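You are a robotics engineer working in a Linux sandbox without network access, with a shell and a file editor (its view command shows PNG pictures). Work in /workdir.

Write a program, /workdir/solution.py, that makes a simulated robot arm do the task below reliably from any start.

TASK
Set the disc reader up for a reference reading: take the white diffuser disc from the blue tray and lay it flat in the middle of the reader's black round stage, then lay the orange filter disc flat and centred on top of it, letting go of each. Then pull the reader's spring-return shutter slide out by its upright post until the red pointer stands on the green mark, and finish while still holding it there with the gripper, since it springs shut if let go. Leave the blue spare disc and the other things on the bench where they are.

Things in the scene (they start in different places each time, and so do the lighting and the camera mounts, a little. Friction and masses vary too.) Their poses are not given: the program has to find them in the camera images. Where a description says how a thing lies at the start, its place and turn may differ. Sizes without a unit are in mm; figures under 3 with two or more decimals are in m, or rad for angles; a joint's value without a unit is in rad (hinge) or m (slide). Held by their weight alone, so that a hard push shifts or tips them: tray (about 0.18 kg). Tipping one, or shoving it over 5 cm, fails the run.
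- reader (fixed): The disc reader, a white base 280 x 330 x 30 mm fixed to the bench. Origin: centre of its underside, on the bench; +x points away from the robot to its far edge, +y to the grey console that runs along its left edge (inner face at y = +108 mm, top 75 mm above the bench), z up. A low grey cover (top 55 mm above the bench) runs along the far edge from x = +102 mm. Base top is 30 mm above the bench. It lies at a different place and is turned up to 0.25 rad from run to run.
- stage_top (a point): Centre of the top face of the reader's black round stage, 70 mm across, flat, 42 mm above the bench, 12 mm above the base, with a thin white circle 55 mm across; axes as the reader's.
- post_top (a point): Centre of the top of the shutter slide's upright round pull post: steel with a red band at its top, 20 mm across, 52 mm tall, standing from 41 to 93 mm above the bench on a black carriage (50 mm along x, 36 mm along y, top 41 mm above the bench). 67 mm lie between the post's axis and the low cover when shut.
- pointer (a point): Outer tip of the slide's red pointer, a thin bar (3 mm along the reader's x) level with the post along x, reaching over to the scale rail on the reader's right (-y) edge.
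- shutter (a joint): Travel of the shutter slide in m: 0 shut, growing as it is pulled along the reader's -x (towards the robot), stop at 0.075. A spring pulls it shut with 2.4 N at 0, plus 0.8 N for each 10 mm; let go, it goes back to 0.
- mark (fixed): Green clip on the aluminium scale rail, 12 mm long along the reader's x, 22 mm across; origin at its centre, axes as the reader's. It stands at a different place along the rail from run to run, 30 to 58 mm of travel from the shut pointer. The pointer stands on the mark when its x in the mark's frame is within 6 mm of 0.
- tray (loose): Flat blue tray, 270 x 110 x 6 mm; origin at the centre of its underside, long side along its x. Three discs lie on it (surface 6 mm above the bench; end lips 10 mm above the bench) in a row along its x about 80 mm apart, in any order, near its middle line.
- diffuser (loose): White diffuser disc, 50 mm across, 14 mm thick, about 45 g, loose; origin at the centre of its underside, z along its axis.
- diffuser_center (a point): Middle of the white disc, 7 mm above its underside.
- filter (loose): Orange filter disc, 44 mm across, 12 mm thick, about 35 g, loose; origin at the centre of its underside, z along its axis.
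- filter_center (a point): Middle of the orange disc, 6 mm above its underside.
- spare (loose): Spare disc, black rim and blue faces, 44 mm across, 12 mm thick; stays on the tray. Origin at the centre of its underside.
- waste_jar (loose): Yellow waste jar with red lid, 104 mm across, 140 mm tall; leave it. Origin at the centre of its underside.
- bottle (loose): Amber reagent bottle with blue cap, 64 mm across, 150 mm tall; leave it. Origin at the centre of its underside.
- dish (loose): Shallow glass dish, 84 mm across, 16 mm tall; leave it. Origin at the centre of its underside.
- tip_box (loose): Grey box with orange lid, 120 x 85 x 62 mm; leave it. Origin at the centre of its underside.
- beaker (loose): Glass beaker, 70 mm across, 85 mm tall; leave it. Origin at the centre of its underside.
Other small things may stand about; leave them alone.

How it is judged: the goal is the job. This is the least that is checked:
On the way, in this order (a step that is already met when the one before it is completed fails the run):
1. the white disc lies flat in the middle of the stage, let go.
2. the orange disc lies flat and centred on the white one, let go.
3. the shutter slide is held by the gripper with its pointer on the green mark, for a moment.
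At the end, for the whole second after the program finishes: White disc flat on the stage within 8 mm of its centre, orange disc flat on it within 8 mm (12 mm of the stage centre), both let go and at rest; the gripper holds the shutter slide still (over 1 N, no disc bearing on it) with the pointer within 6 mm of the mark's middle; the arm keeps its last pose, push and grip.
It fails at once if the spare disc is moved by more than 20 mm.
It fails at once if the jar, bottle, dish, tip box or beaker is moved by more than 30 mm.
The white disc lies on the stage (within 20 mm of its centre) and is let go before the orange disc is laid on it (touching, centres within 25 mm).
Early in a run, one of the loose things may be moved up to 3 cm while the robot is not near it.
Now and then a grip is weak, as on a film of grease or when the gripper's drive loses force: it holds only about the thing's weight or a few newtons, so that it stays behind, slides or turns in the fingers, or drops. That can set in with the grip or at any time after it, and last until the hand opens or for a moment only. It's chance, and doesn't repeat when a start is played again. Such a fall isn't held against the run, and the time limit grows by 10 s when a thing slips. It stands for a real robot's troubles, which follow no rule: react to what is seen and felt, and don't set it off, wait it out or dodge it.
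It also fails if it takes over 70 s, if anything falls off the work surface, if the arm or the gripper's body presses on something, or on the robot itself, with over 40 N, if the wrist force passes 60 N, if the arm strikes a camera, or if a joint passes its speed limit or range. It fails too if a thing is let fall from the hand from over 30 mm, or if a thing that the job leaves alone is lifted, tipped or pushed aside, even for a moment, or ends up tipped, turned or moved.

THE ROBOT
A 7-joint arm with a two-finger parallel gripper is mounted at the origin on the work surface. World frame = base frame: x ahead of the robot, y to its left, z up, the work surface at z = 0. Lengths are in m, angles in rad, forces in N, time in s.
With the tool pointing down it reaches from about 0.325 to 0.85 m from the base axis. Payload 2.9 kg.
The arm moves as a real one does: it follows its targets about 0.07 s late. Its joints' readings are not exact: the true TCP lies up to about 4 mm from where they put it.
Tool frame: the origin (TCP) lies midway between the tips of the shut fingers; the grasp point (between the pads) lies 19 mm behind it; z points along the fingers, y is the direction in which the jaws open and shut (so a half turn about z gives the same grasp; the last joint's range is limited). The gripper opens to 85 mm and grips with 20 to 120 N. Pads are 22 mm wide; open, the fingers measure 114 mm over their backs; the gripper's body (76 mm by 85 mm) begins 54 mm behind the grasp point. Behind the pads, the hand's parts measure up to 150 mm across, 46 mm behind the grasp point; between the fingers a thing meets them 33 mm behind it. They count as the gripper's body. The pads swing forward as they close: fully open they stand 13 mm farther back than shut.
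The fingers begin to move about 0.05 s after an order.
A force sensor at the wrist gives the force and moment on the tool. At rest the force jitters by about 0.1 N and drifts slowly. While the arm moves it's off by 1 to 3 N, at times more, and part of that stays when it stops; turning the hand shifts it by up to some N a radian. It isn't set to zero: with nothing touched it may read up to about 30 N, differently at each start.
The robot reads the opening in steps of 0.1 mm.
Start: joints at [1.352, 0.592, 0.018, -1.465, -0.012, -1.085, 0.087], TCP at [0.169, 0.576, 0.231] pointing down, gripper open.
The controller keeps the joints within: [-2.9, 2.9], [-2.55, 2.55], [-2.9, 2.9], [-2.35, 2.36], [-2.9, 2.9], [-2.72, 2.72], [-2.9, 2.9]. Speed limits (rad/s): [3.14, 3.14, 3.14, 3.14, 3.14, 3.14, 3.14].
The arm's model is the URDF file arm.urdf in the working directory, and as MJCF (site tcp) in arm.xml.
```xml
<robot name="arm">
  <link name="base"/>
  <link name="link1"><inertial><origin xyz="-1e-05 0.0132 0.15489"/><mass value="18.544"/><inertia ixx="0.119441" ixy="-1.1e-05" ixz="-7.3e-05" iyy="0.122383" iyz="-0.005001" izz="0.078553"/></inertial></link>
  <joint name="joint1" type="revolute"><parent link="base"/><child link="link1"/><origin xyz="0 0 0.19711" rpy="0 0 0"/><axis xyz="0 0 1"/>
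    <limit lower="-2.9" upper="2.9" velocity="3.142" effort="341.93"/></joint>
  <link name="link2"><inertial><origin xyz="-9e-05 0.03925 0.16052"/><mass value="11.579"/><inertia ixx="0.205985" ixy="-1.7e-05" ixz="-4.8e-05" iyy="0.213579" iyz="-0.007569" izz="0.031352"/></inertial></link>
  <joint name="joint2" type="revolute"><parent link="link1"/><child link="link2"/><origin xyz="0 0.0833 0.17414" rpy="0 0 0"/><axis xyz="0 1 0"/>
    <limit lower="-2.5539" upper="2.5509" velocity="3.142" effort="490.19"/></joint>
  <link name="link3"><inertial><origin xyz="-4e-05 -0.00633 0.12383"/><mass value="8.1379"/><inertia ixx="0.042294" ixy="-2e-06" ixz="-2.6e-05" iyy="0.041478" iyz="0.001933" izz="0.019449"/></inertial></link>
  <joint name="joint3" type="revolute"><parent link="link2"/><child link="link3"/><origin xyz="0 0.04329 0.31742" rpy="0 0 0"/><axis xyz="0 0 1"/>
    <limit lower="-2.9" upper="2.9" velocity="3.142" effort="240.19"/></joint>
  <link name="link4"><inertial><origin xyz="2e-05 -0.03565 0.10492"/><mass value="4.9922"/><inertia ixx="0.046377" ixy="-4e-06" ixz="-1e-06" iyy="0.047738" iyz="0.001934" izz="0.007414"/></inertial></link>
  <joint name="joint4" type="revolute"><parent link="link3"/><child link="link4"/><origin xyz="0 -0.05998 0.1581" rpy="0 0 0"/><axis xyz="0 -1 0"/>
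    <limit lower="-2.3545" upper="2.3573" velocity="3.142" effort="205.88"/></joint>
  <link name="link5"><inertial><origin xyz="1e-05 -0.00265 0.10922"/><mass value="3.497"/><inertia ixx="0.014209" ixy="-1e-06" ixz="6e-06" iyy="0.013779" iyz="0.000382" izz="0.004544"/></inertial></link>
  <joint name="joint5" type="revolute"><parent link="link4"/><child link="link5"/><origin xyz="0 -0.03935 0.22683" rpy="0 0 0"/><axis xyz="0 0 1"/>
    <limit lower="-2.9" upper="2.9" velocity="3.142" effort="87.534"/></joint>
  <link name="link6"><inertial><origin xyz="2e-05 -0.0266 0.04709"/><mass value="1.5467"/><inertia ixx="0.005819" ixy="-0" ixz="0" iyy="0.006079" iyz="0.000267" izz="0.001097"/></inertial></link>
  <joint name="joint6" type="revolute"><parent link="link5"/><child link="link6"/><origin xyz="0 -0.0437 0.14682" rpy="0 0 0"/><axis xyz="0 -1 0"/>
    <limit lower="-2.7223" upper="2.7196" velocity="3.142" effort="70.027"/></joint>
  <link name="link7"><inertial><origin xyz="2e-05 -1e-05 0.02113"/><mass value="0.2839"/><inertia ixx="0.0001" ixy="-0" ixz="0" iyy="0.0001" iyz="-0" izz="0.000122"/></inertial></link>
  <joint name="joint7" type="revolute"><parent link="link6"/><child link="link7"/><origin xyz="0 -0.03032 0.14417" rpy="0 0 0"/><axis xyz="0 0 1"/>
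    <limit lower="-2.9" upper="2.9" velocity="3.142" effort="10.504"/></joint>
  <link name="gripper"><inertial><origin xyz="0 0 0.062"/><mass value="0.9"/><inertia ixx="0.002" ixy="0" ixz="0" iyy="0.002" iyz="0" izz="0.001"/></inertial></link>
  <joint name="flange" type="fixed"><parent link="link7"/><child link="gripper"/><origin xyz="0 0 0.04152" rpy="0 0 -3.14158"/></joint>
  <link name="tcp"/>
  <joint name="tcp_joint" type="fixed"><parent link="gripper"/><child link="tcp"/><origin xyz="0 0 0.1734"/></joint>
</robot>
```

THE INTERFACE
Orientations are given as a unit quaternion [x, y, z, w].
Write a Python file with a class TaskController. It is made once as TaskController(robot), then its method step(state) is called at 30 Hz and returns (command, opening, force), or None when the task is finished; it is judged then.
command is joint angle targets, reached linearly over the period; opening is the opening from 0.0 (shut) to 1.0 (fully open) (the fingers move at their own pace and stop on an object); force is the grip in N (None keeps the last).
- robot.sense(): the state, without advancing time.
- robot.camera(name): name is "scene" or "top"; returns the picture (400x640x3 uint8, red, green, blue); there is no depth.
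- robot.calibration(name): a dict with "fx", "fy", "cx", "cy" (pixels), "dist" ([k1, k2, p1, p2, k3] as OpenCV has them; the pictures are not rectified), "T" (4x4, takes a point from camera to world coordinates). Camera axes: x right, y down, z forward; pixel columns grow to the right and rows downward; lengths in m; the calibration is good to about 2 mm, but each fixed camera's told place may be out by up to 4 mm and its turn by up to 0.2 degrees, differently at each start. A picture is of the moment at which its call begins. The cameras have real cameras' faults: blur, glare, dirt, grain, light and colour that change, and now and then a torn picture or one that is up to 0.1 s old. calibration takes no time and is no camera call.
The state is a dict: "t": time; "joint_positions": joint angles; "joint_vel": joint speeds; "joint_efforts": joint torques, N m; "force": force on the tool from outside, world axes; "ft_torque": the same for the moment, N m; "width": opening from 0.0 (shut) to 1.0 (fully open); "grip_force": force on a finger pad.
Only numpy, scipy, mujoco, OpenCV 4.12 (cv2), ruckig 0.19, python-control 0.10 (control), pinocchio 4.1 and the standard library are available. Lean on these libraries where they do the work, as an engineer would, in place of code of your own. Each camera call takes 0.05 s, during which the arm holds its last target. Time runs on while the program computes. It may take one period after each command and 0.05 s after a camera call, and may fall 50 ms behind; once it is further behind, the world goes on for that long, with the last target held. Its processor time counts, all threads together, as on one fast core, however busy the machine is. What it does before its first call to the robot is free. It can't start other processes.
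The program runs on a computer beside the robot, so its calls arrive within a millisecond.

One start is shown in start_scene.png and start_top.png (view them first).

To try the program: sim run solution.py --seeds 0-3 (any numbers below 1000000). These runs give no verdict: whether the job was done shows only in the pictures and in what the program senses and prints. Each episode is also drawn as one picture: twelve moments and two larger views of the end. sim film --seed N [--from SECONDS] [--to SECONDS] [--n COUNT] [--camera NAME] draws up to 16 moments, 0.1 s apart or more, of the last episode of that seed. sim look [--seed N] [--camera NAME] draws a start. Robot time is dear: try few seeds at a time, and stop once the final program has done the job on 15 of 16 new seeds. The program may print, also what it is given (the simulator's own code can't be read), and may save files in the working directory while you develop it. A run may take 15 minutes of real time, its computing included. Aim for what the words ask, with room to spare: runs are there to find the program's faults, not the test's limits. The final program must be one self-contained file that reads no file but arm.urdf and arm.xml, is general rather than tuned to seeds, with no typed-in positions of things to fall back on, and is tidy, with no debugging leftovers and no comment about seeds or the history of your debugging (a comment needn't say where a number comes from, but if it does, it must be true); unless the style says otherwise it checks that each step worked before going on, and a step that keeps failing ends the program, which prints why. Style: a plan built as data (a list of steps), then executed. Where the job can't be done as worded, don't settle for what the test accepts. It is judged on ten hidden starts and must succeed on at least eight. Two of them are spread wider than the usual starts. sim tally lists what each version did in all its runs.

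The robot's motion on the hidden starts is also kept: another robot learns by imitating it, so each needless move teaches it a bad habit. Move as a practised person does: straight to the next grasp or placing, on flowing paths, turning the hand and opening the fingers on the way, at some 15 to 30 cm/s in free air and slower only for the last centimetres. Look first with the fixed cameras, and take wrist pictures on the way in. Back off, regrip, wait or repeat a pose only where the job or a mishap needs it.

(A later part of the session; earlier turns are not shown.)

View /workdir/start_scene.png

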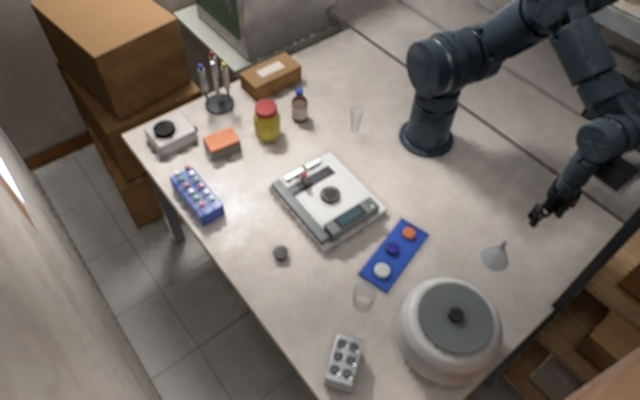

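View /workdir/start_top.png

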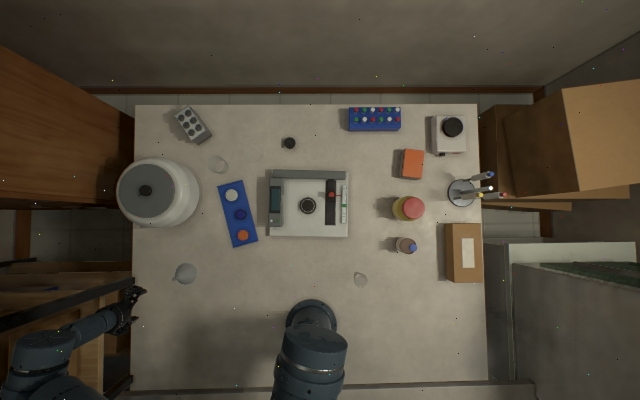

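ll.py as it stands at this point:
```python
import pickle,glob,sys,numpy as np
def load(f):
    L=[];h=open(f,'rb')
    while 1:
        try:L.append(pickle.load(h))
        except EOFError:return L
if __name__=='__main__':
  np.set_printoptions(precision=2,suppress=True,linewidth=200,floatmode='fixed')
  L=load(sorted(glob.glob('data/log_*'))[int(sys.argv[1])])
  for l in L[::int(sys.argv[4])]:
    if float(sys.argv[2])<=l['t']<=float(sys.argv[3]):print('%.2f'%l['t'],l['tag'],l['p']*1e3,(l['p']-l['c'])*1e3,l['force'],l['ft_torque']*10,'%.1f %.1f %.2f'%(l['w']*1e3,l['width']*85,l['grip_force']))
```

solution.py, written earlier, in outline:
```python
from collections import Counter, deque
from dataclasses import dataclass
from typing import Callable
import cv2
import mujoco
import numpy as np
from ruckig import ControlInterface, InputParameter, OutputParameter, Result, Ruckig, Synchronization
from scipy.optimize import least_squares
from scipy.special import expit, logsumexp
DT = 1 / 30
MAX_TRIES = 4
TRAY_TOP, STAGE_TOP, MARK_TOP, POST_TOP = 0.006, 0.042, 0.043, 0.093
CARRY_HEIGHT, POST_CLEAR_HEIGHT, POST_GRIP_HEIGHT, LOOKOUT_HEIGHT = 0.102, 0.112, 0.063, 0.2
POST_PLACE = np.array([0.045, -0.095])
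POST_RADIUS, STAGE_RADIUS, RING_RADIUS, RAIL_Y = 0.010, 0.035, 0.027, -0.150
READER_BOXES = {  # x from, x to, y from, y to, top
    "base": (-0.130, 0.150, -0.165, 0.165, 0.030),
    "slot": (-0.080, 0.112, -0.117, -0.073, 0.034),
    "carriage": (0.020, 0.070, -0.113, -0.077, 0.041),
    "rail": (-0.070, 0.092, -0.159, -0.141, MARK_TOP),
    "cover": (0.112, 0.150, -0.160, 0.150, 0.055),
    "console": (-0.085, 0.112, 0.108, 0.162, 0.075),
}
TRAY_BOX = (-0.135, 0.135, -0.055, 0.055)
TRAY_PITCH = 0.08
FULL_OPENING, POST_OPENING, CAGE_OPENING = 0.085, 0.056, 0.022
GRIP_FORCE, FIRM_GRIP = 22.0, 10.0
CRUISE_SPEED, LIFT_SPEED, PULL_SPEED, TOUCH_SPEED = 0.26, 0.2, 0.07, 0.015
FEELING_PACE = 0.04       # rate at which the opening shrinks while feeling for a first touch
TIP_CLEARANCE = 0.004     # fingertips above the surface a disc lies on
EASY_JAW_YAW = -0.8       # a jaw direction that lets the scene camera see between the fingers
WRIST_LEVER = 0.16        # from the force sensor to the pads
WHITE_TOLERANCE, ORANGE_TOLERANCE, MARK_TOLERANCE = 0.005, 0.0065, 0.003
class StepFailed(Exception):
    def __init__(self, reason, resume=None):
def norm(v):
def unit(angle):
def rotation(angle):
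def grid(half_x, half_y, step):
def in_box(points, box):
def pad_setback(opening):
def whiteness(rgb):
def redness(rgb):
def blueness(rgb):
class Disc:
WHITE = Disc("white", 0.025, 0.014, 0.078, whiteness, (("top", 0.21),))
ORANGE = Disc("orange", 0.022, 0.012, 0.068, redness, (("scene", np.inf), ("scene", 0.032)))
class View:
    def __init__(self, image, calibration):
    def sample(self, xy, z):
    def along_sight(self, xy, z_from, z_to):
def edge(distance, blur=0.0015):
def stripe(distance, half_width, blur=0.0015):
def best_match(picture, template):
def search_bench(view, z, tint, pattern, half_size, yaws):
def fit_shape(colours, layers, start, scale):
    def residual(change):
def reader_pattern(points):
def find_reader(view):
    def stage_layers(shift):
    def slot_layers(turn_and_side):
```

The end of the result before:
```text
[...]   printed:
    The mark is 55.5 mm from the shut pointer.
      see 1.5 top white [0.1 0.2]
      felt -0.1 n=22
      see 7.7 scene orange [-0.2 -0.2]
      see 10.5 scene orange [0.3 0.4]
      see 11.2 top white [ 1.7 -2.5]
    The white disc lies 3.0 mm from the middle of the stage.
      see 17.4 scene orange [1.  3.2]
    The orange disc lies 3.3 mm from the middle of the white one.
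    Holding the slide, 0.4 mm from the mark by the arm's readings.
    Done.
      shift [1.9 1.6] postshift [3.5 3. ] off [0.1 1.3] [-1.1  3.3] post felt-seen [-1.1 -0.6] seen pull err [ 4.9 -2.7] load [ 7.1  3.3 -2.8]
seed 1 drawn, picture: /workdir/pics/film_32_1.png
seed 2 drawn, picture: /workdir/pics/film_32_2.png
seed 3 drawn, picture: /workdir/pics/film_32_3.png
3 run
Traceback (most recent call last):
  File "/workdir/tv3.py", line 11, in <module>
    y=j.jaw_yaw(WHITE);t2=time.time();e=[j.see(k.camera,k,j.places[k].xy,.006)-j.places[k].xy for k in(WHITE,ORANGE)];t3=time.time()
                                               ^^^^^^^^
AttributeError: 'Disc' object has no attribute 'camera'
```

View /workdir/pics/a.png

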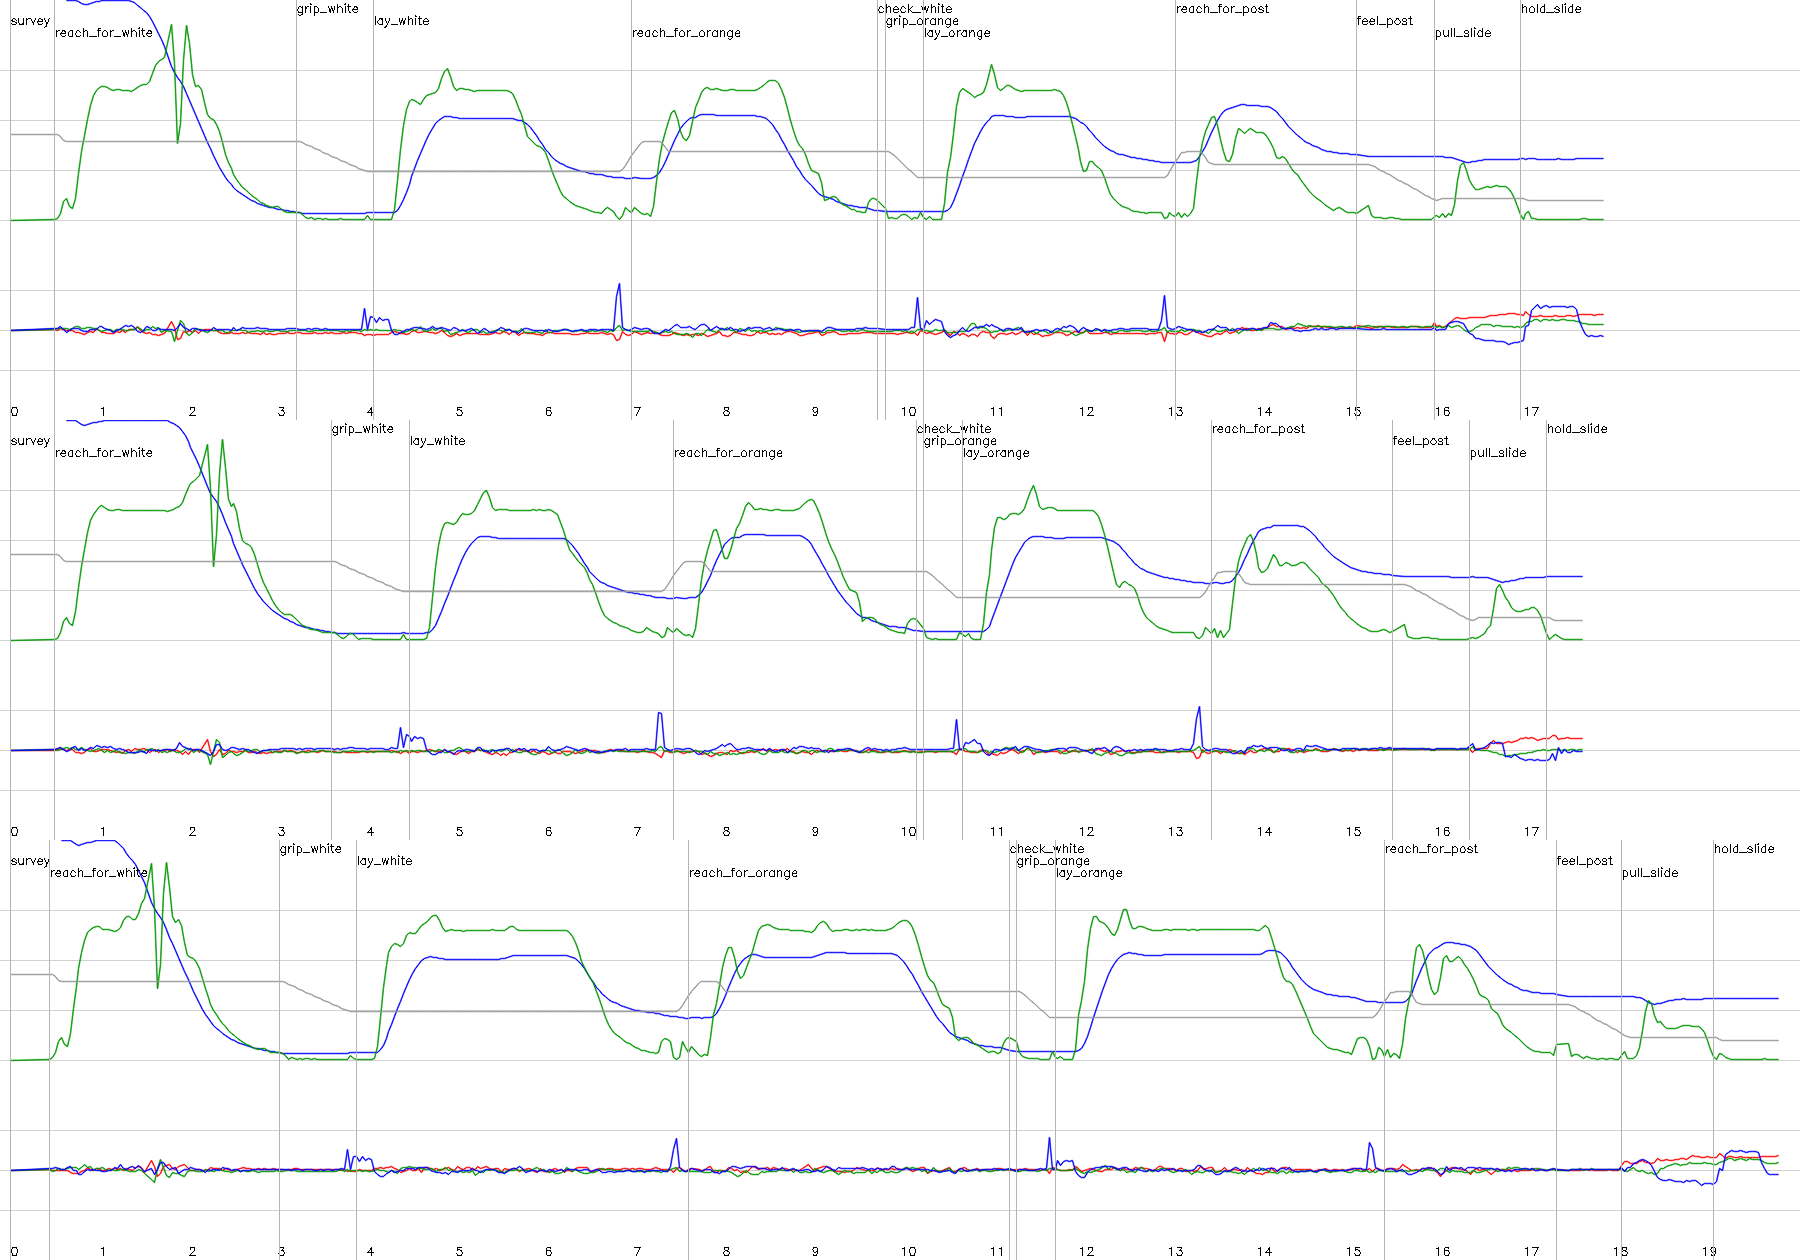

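```bash
cd /workdir; cat > l4.py <<'E'
from solution import *
from ll import load
import glob,pickle,sys
np.set_printoptions(precision=1,suppress=True,linewidth=250,floatmode='fixed')
n=int(sys.argv[1])
for f in sorted(glob.glob('data/log_*'))[-n:]:
    S=[l for l in load(f) if l['tag']=='grip_white' and l['grip_force']==0];y=unit(S[0]['yaw']);x=unit(S[0]['yaw']-np.pi/2)
    F=np.array([l['force'][:2]@y for l in S]);T=np.array([l['ft_torque'][:2]@x for l in S]);P=np.array([l['p'][:2]@y for l in S])*1e3
    print(np.array([l['width']*85 for l in S]));print((F-F[:12].mean())*5);print((T-T[:12].mean())*45);print(P-P[-1]);print()
r=[]
for f in sorted(glob.glob('data/pics_*'))[-n:]:
    P,C,st=pickle.load(open(f,'rb'));g=grid(.07,.07,.0004)[::-1,::-1]+st+[.02,-.11]
    r.append(np.hstack([View(np.mean([p[2] for p in Q],0),C['scene']).sample(g,.091)[...,::-1] for Q in(P[:3],P[-3:])]))
cv2.imwrite('pics/a.png',np.vstack(r).astype('u1'))
E
python l4.py 3; python ll.py -1 17.8 19.5 1;  sim film --seed 3 --from 20 --to 21 --n 1 --camera top
```

View /workdir/pics/a.png

View /workdir/pics/film_32_3.png

```text
[78.0 78.0 77.2 75.9 74.5 73.1 71.8 70.5 69.2 67.9 66.6 65.1 63.8 62.5 61.2 59.9 57.1 55.8 54.5 53.2 51.9 50.4]
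[ 0.9  0.9  0.3 -0.8  0.9  0.9  0.1 -1.6 -0.1 -0.9 -0.2 -0.4  0.3 -0.2  0.6  0.2  0.3  2.5  0.2  1.4 -0.9  0.9]
[ 0.1  0.5 -0.4  0.4  0.1 -0.6  0.3 -0.4 -0.2 -0.4 -0.1  0.6  0.2 -0.4  0.6 -0.6 -0.4  0.4  0.6  0.3  0.6 -0.3]
[-0.0  0.0 -0.0 -0.1 -0.1 -0.0 -0.0 -0.0 -0.0 -0.1 -0.0 -0.0 -0.0 -0.0 -0.0 -0.0  0.0  0.0 -0.0 -0.0 -0.0  0.0]

[78.0 78.0 77.2 75.9 74.5 73.1 71.8 70.5 69.2 67.9 66.6 65.1 63.8 62.5 61.2 59.9 58.6 57.1 55.8 54.5 51.9]
[ 0.9  1.7  2.2  1.0  0.6 -0.3 -1.0 -2.2 -1.7 -0.7 -0.1 -0.5 -0.6  1.3  1.5  1.0 -0.2  0.0 -0.1  0.4 -0.4]
[-0.4  0.3  0.1 -0.2  1.5  0.8 -0.2 -0.6 -0.5  0.0 -0.2 -0.5  0.1 -0.1 -0.7  0.2  0.3  0.4  0.1  0.3  0.8]
[ 1.6  1.5  1.6  1.6  1.6  1.4  1.0  0.6  0.4  0.3  0.3  0.2  0.1  0.0 -0.0 -0.0 -0.0 -0.0 -0.0 -0.0  0.0]

[78.0 78.0 77.2 75.9 74.5 73.1 71.8 70.5 69.2 67.9 66.6 65.1 63.8 62.5 61.2 59.9 58.6 57.1 55.8 54.5 53.2 50.4]
[ 0.6 -0.7 -1.8 -0.8 -0.2 -0.6  1.1  0.6  0.9  0.4  1.0 -0.4 -0.4 -0.1  1.0  0.8  0.1  0.8  0.2 -0.2 -1.6 -0.5]
[ 0.0 -0.4  0.3  0.8  0.5 -0.1 -0.3  0.0  0.2 -0.3  0.3 -1.0 -0.4 -0.3 -0.7  0.5  0.5  0.4 -0.3 -0.1 -0.1  0.2]
[-0.0  0.0  0.1  0.1  0.1  0.0  0.0  0.1  0.1  0.1  0.0  0.0  0.0  0.1  0.1  0.1  0.0  0.0  0.1  0.1  0.1  0.0]

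17.81 feel_post [ 594.79 -228.98   63.09] [-0.80 -0.47  0.09] [2.97 0.50 0.46] [-0.29 -0.41 -0.36] 37.7 41.7 0.00
17.84 feel_post [ 594.74 -229.02   63.08] [-0.85 -0.51  0.08] [3.19 0.52 0.62] [ 0.15 -0.42 -0.27] 36.0 40.0 0.00
17.88 feel_post [ 594.67 -229.10   63.09] [-0.92 -0.58  0.09] [3.07 0.29 0.56] [ 0.20 -0.28 -0.37] 34.3 38.4 0.00
17.91 feel_post [ 594.60 -229.18   63.09] [-0.99 -0.66  0.09] [2.74 0.27 0.39] [ 0.05 -0.38 -0.22] 32.7 36.8 0.00
17.94 feel_post [ 594.56 -229.18   63.06] [-1.03 -0.66  0.06] [3.16 0.27 0.61] [ 0.02 -0.45 -0.21] 31.0 35.0 0.00
17.98 feel_post [ 594.54 -229.09   63.03] [-1.05 -0.57  0.03] [3.29 0.51 0.71] [ 0.08 -0.55 -0.38] 29.3 33.4 0.00
18.01 feel_post [ 594.54 -229.01   63.00] [-1.05 -0.49  0.00] [3.18 0.37 0.57] [ 0.07 -0.33 -0.19] 27.7 31.7 0.00
18.04 feel_post [ 594.52 -229.01   63.01] [-1.07 -0.49  0.01] [3.12 0.20 0.56] [ 0.09 -0.34 -0.31] 26.0 30.1 0.00
18.07 feel_post [ 594.49 -229.06   63.01] [-1.10 -0.54  0.01] [3.14 0.39 0.81] [ 0.11 -0.35 -0.02] 24.3 28.3 0.00
18.11 pull_slide [ 594.77 -229.11   63.03] [-0.79 -0.59  0.03] [5.46 0.48 1.79] [ 1.75 -5.51 -0.15] 22.0 26.7 1.16
18.14 pull_slide [ 595.32 -229.07   63.21] [-0.08 -0.55  0.21] [ 7.54 -0.42 -0.31] [ 0.06 -6.43 -0.06] 22.0 25.0 1.31
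18.18 pull_slide [ 595.30 -229.02   63.24] [ 0.37 -0.47  0.24] [ 7.37 -0.91  1.75] [-1.84 -5.81 -0.51] 22.0 23.1 0.88
18.21 pull_slide [ 595.24 -229.07   63.31] [ 1.23 -0.47  0.31] [6.49 0.36 1.79] [ 0.50 -6.11 -0.18] 22.0 22.1 1.46
18.24 pull_slide [ 595.16 -229.12   63.26] [ 2.60 -0.45  0.26] [6.24 1.26 3.64] [ 2.32 -5.75 -0.10] 22.0 22.1 1.43
18.27 pull_slide [ 595.09 -229.11   62.98] [ 4.42 -0.34 -0.02] [ 6.68 -0.11  4.34] [-0.31 -6.57 -0.16] 22.0 22.1 1.50
18.31 pull_slide [ 594.51 -228.95   62.41] [ 6.01 -0.07 -0.59] [ 7.59 -0.63  4.97] [-1.87 -7.41 -0.42] 22.0 22.1 1.62
18.34 pull_slide [ 592.96 -228.58   61.30] [ 6.77  0.41 -1.70] [ 7.95 -0.43  5.49] [-2.39 -8.21 -0.43] 22.0 22.1 1.78
18.38 pull_slide [ 590.35 -227.89   59.58] [ 6.49  1.22 -3.42] [ 7.10 -1.12  4.98] [-3.31 -8.64 -0.52] 22.0 22.1 1.93
18.41 pull_slide [ 587.08 -226.85   57.63] [ 5.55  2.37 -5.37] [ 6.81 -1.74  4.06] [-4.26 -9.54 -0.36] 22.0 22.1 2.06
18.44 pull_slide [ 583.72 -225.75   56.23] [ 4.52  3.59 -6.77] [ 6.64 -1.23  2.74] [-5.33 -9.52 -0.60] 22.0 22.1 2.13
18.48 pull_slide [ 580.89 -225.07   55.86] [ 4.02  4.38 -7.14] [ 7.10 -2.31 -0.25] [-7.24 -9.66 -0.49] 22.0 22.1 2.19
18.51 pull_slide [ 578.39 -224.92   56.19] [ 3.86  4.65 -6.81] [ 8.76 -1.51 -3.14] [-3.84 -9.81 -0.37] 22.0 22.1 2.32
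18.54 pull_slide [ 575.87 -224.97   56.68] [ 3.66  4.72 -6.32] [ 7.84  0.71 -4.34] [ 0.06 -9.81 -0.02] 22.0 22.1 2.38
18.57 pull_slide [ 573.68 -225.09   57.31] [ 3.80  4.72 -5.69] [ 7.95  0.93 -4.88] [ 0.65 -9.78 -0.28] 22.0 22.1 2.43
18.61 pull_slide [ 571.77 -225.27   58.11] [ 4.22  4.65 -4.89] [ 8.64  1.73 -4.71] [  2.04 -10.28  -0.04] 22.0 22.1 2.52
18.64 pull_slide [ 569.90 -225.60   59.02] [ 4.69  4.43 -3.98] [ 8.14  2.25 -4.50] [  3.85 -10.18   0.02] 22.0 22.1 2.59
18.68 pull_slide [ 568.06 -226.06   59.90] [ 5.17  4.09 -3.10] [ 8.11  3.02 -4.63] [  4.75 -10.37   0.00] 22.0 22.1 2.68
18.71 pull_slide [ 566.08 -226.49   60.54] [ 5.53  3.78 -2.46] [ 8.40  3.10 -5.26] [  4.95 -10.46   0.20] 22.0 22.1 2.77
18.74 pull_slide [ 563.96 -226.72   60.87] [ 5.74  3.66 -2.13] [ 8.67  2.91 -5.38] [  4.71 -10.82   0.26] 22.0 22.1 2.86
18.77 pull_slide [ 561.74 -226.87   61.00] [ 5.85  3.63 -2.00] [ 8.94  2.25 -5.46] [  4.24 -11.09   0.14] 22.0 22.1 2.95
18.81 pull_slide [ 559.45 -226.98   61.02] [ 5.89  3.64 -1.98] [ 8.99  2.77 -5.85] [  4.75 -11.53   0.23] 22.0 22.1 3.05
18.84 pull_slide [ 557.14 -227.07   61.00] [ 5.90  3.66 -2.00] [ 8.57  3.00 -5.09] [  5.29 -11.50  -0.06] 22.0 22.1 3.13
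18.88 pull_slide [ 554.85 -227.17   60.99] [ 5.87  3.67 -2.01] [ 9.22  3.53 -5.12] [  5.28 -12.15   0.17] 22.0 22.1 3.22
18.91 pull_slide [ 552.59 -227.27   60.98] [ 5.65  3.68 -2.02] [10.30  3.39 -4.96] [  5.61 -12.03   0.23] 22.0 22.1 3.31
18.94 pull_slide [ 550.33 -227.37   60.98] [ 5.06  3.66 -2.02] [10.03  3.41 -4.68] [  5.93 -12.65   0.24] 22.0 22.1 3.40
18.98 pull_slide [ 548.09 -227.46   60.98] [ 3.98  3.63 -2.02] [ 9.72  3.48 -5.69] [  5.85 -12.81   0.17] 22.0 22.1 3.48
19.01 pull_slide [ 545.98 -227.54   61.00] [ 2.53  3.58 -2.00] [ 9.59  3.31 -7.24] [  6.08 -12.79   0.17] 22.0 22.1 3.53
19.04 pull_slide [ 544.16 -227.65   61.06] [ 1.01  3.49 -1.94] [ 9.53  3.53 -6.45] [  6.26 -12.68   0.07] 22.0 22.1 3.55
19.07 pull_slide [ 542.90 -227.78   61.24] [-0.18  3.36 -1.76] [ 9.75  3.38 -6.36] [  6.06 -12.57   0.25] 22.0 22.1 3.55
19.11 pull_slide [ 542.22 -227.89   61.44] [-0.86  3.25 -1.56] [ 9.46  3.16 -6.41] [  5.49 -12.75   0.31] 22.0 22.1 3.53
19.14 hold_slide [ 542.04 -227.95   61.57] [-1.04  3.19 -1.43] [ 9.61  2.81 -6.72] [  5.27 -12.79   0.02] 0.0 22.1 3.51
19.18 hold_slide [ 542.07 -227.98   61.61] [-1.01  3.16 -1.39] [ 9.21  2.90 -5.36] [  5.32 -11.53   0.12] 0.0 22.1 3.21
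19.21 hold_slide [ 542.46 -228.00   61.54] [-0.62  3.14 -1.46] [11.49  4.00  0.90] [  7.15 -12.94   0.34] 0.0 20.6 2.77
19.24 hold_slide [ 542.81 -228.01   61.66] [-0.27  3.13 -1.34] [10.67  4.31  0.21] [  8.49 -12.72   0.42] 0.0 19.3 27.65
19.27 hold_slide [ 542.65 -228.01   61.59] [-0.43  3.13 -1.41] [8.96 4.76 8.18] [  8.59 -11.78   0.39] 0.0 19.3 28.42
19.31 hold_slide [ 542.73 -228.03   61.58] [-0.35  3.11 -1.42] [9.84 5.66 9.24] [ 10.98 -11.42   0.63] 0.0 19.3 28.76
19.34 hold_slide [ 542.71 -228.03   61.57] [-0.37  3.11 -1.43] [9.73 5.65 9.97] [ 11.07 -12.06   0.62] 0.0 19.3 28.76
19.38 hold_slide [ 542.72 -228.00   61.57] [-0.36  3.13 -1.43] [9.36 4.88 9.51] [  8.93 -11.24   0.54] 0.0 19.3 28.74
19.41 hold_slide [ 542.72 -228.02   61.57] [-0.36  3.12 -1.43] [9.44 5.28 9.47] [  9.89 -11.85   0.56] 0.0 19.3 28.74
19.44 hold_slide [ 542.72 -228.03   61.57] [-0.36  3.11 -1.43] [9.72 5.92 9.97] [ 10.90 -12.07   0.62] 0.0 19.3 28.75
19.48 hold_slide [ 542.72 -228.02   61.57] [-0.36  3.12 -1.43] [9.67 5.20 9.67] [ 10.02 -11.70   0.74] 0.0 19.3 28.75
picture: /workdir/pics/part_0_3.png
```

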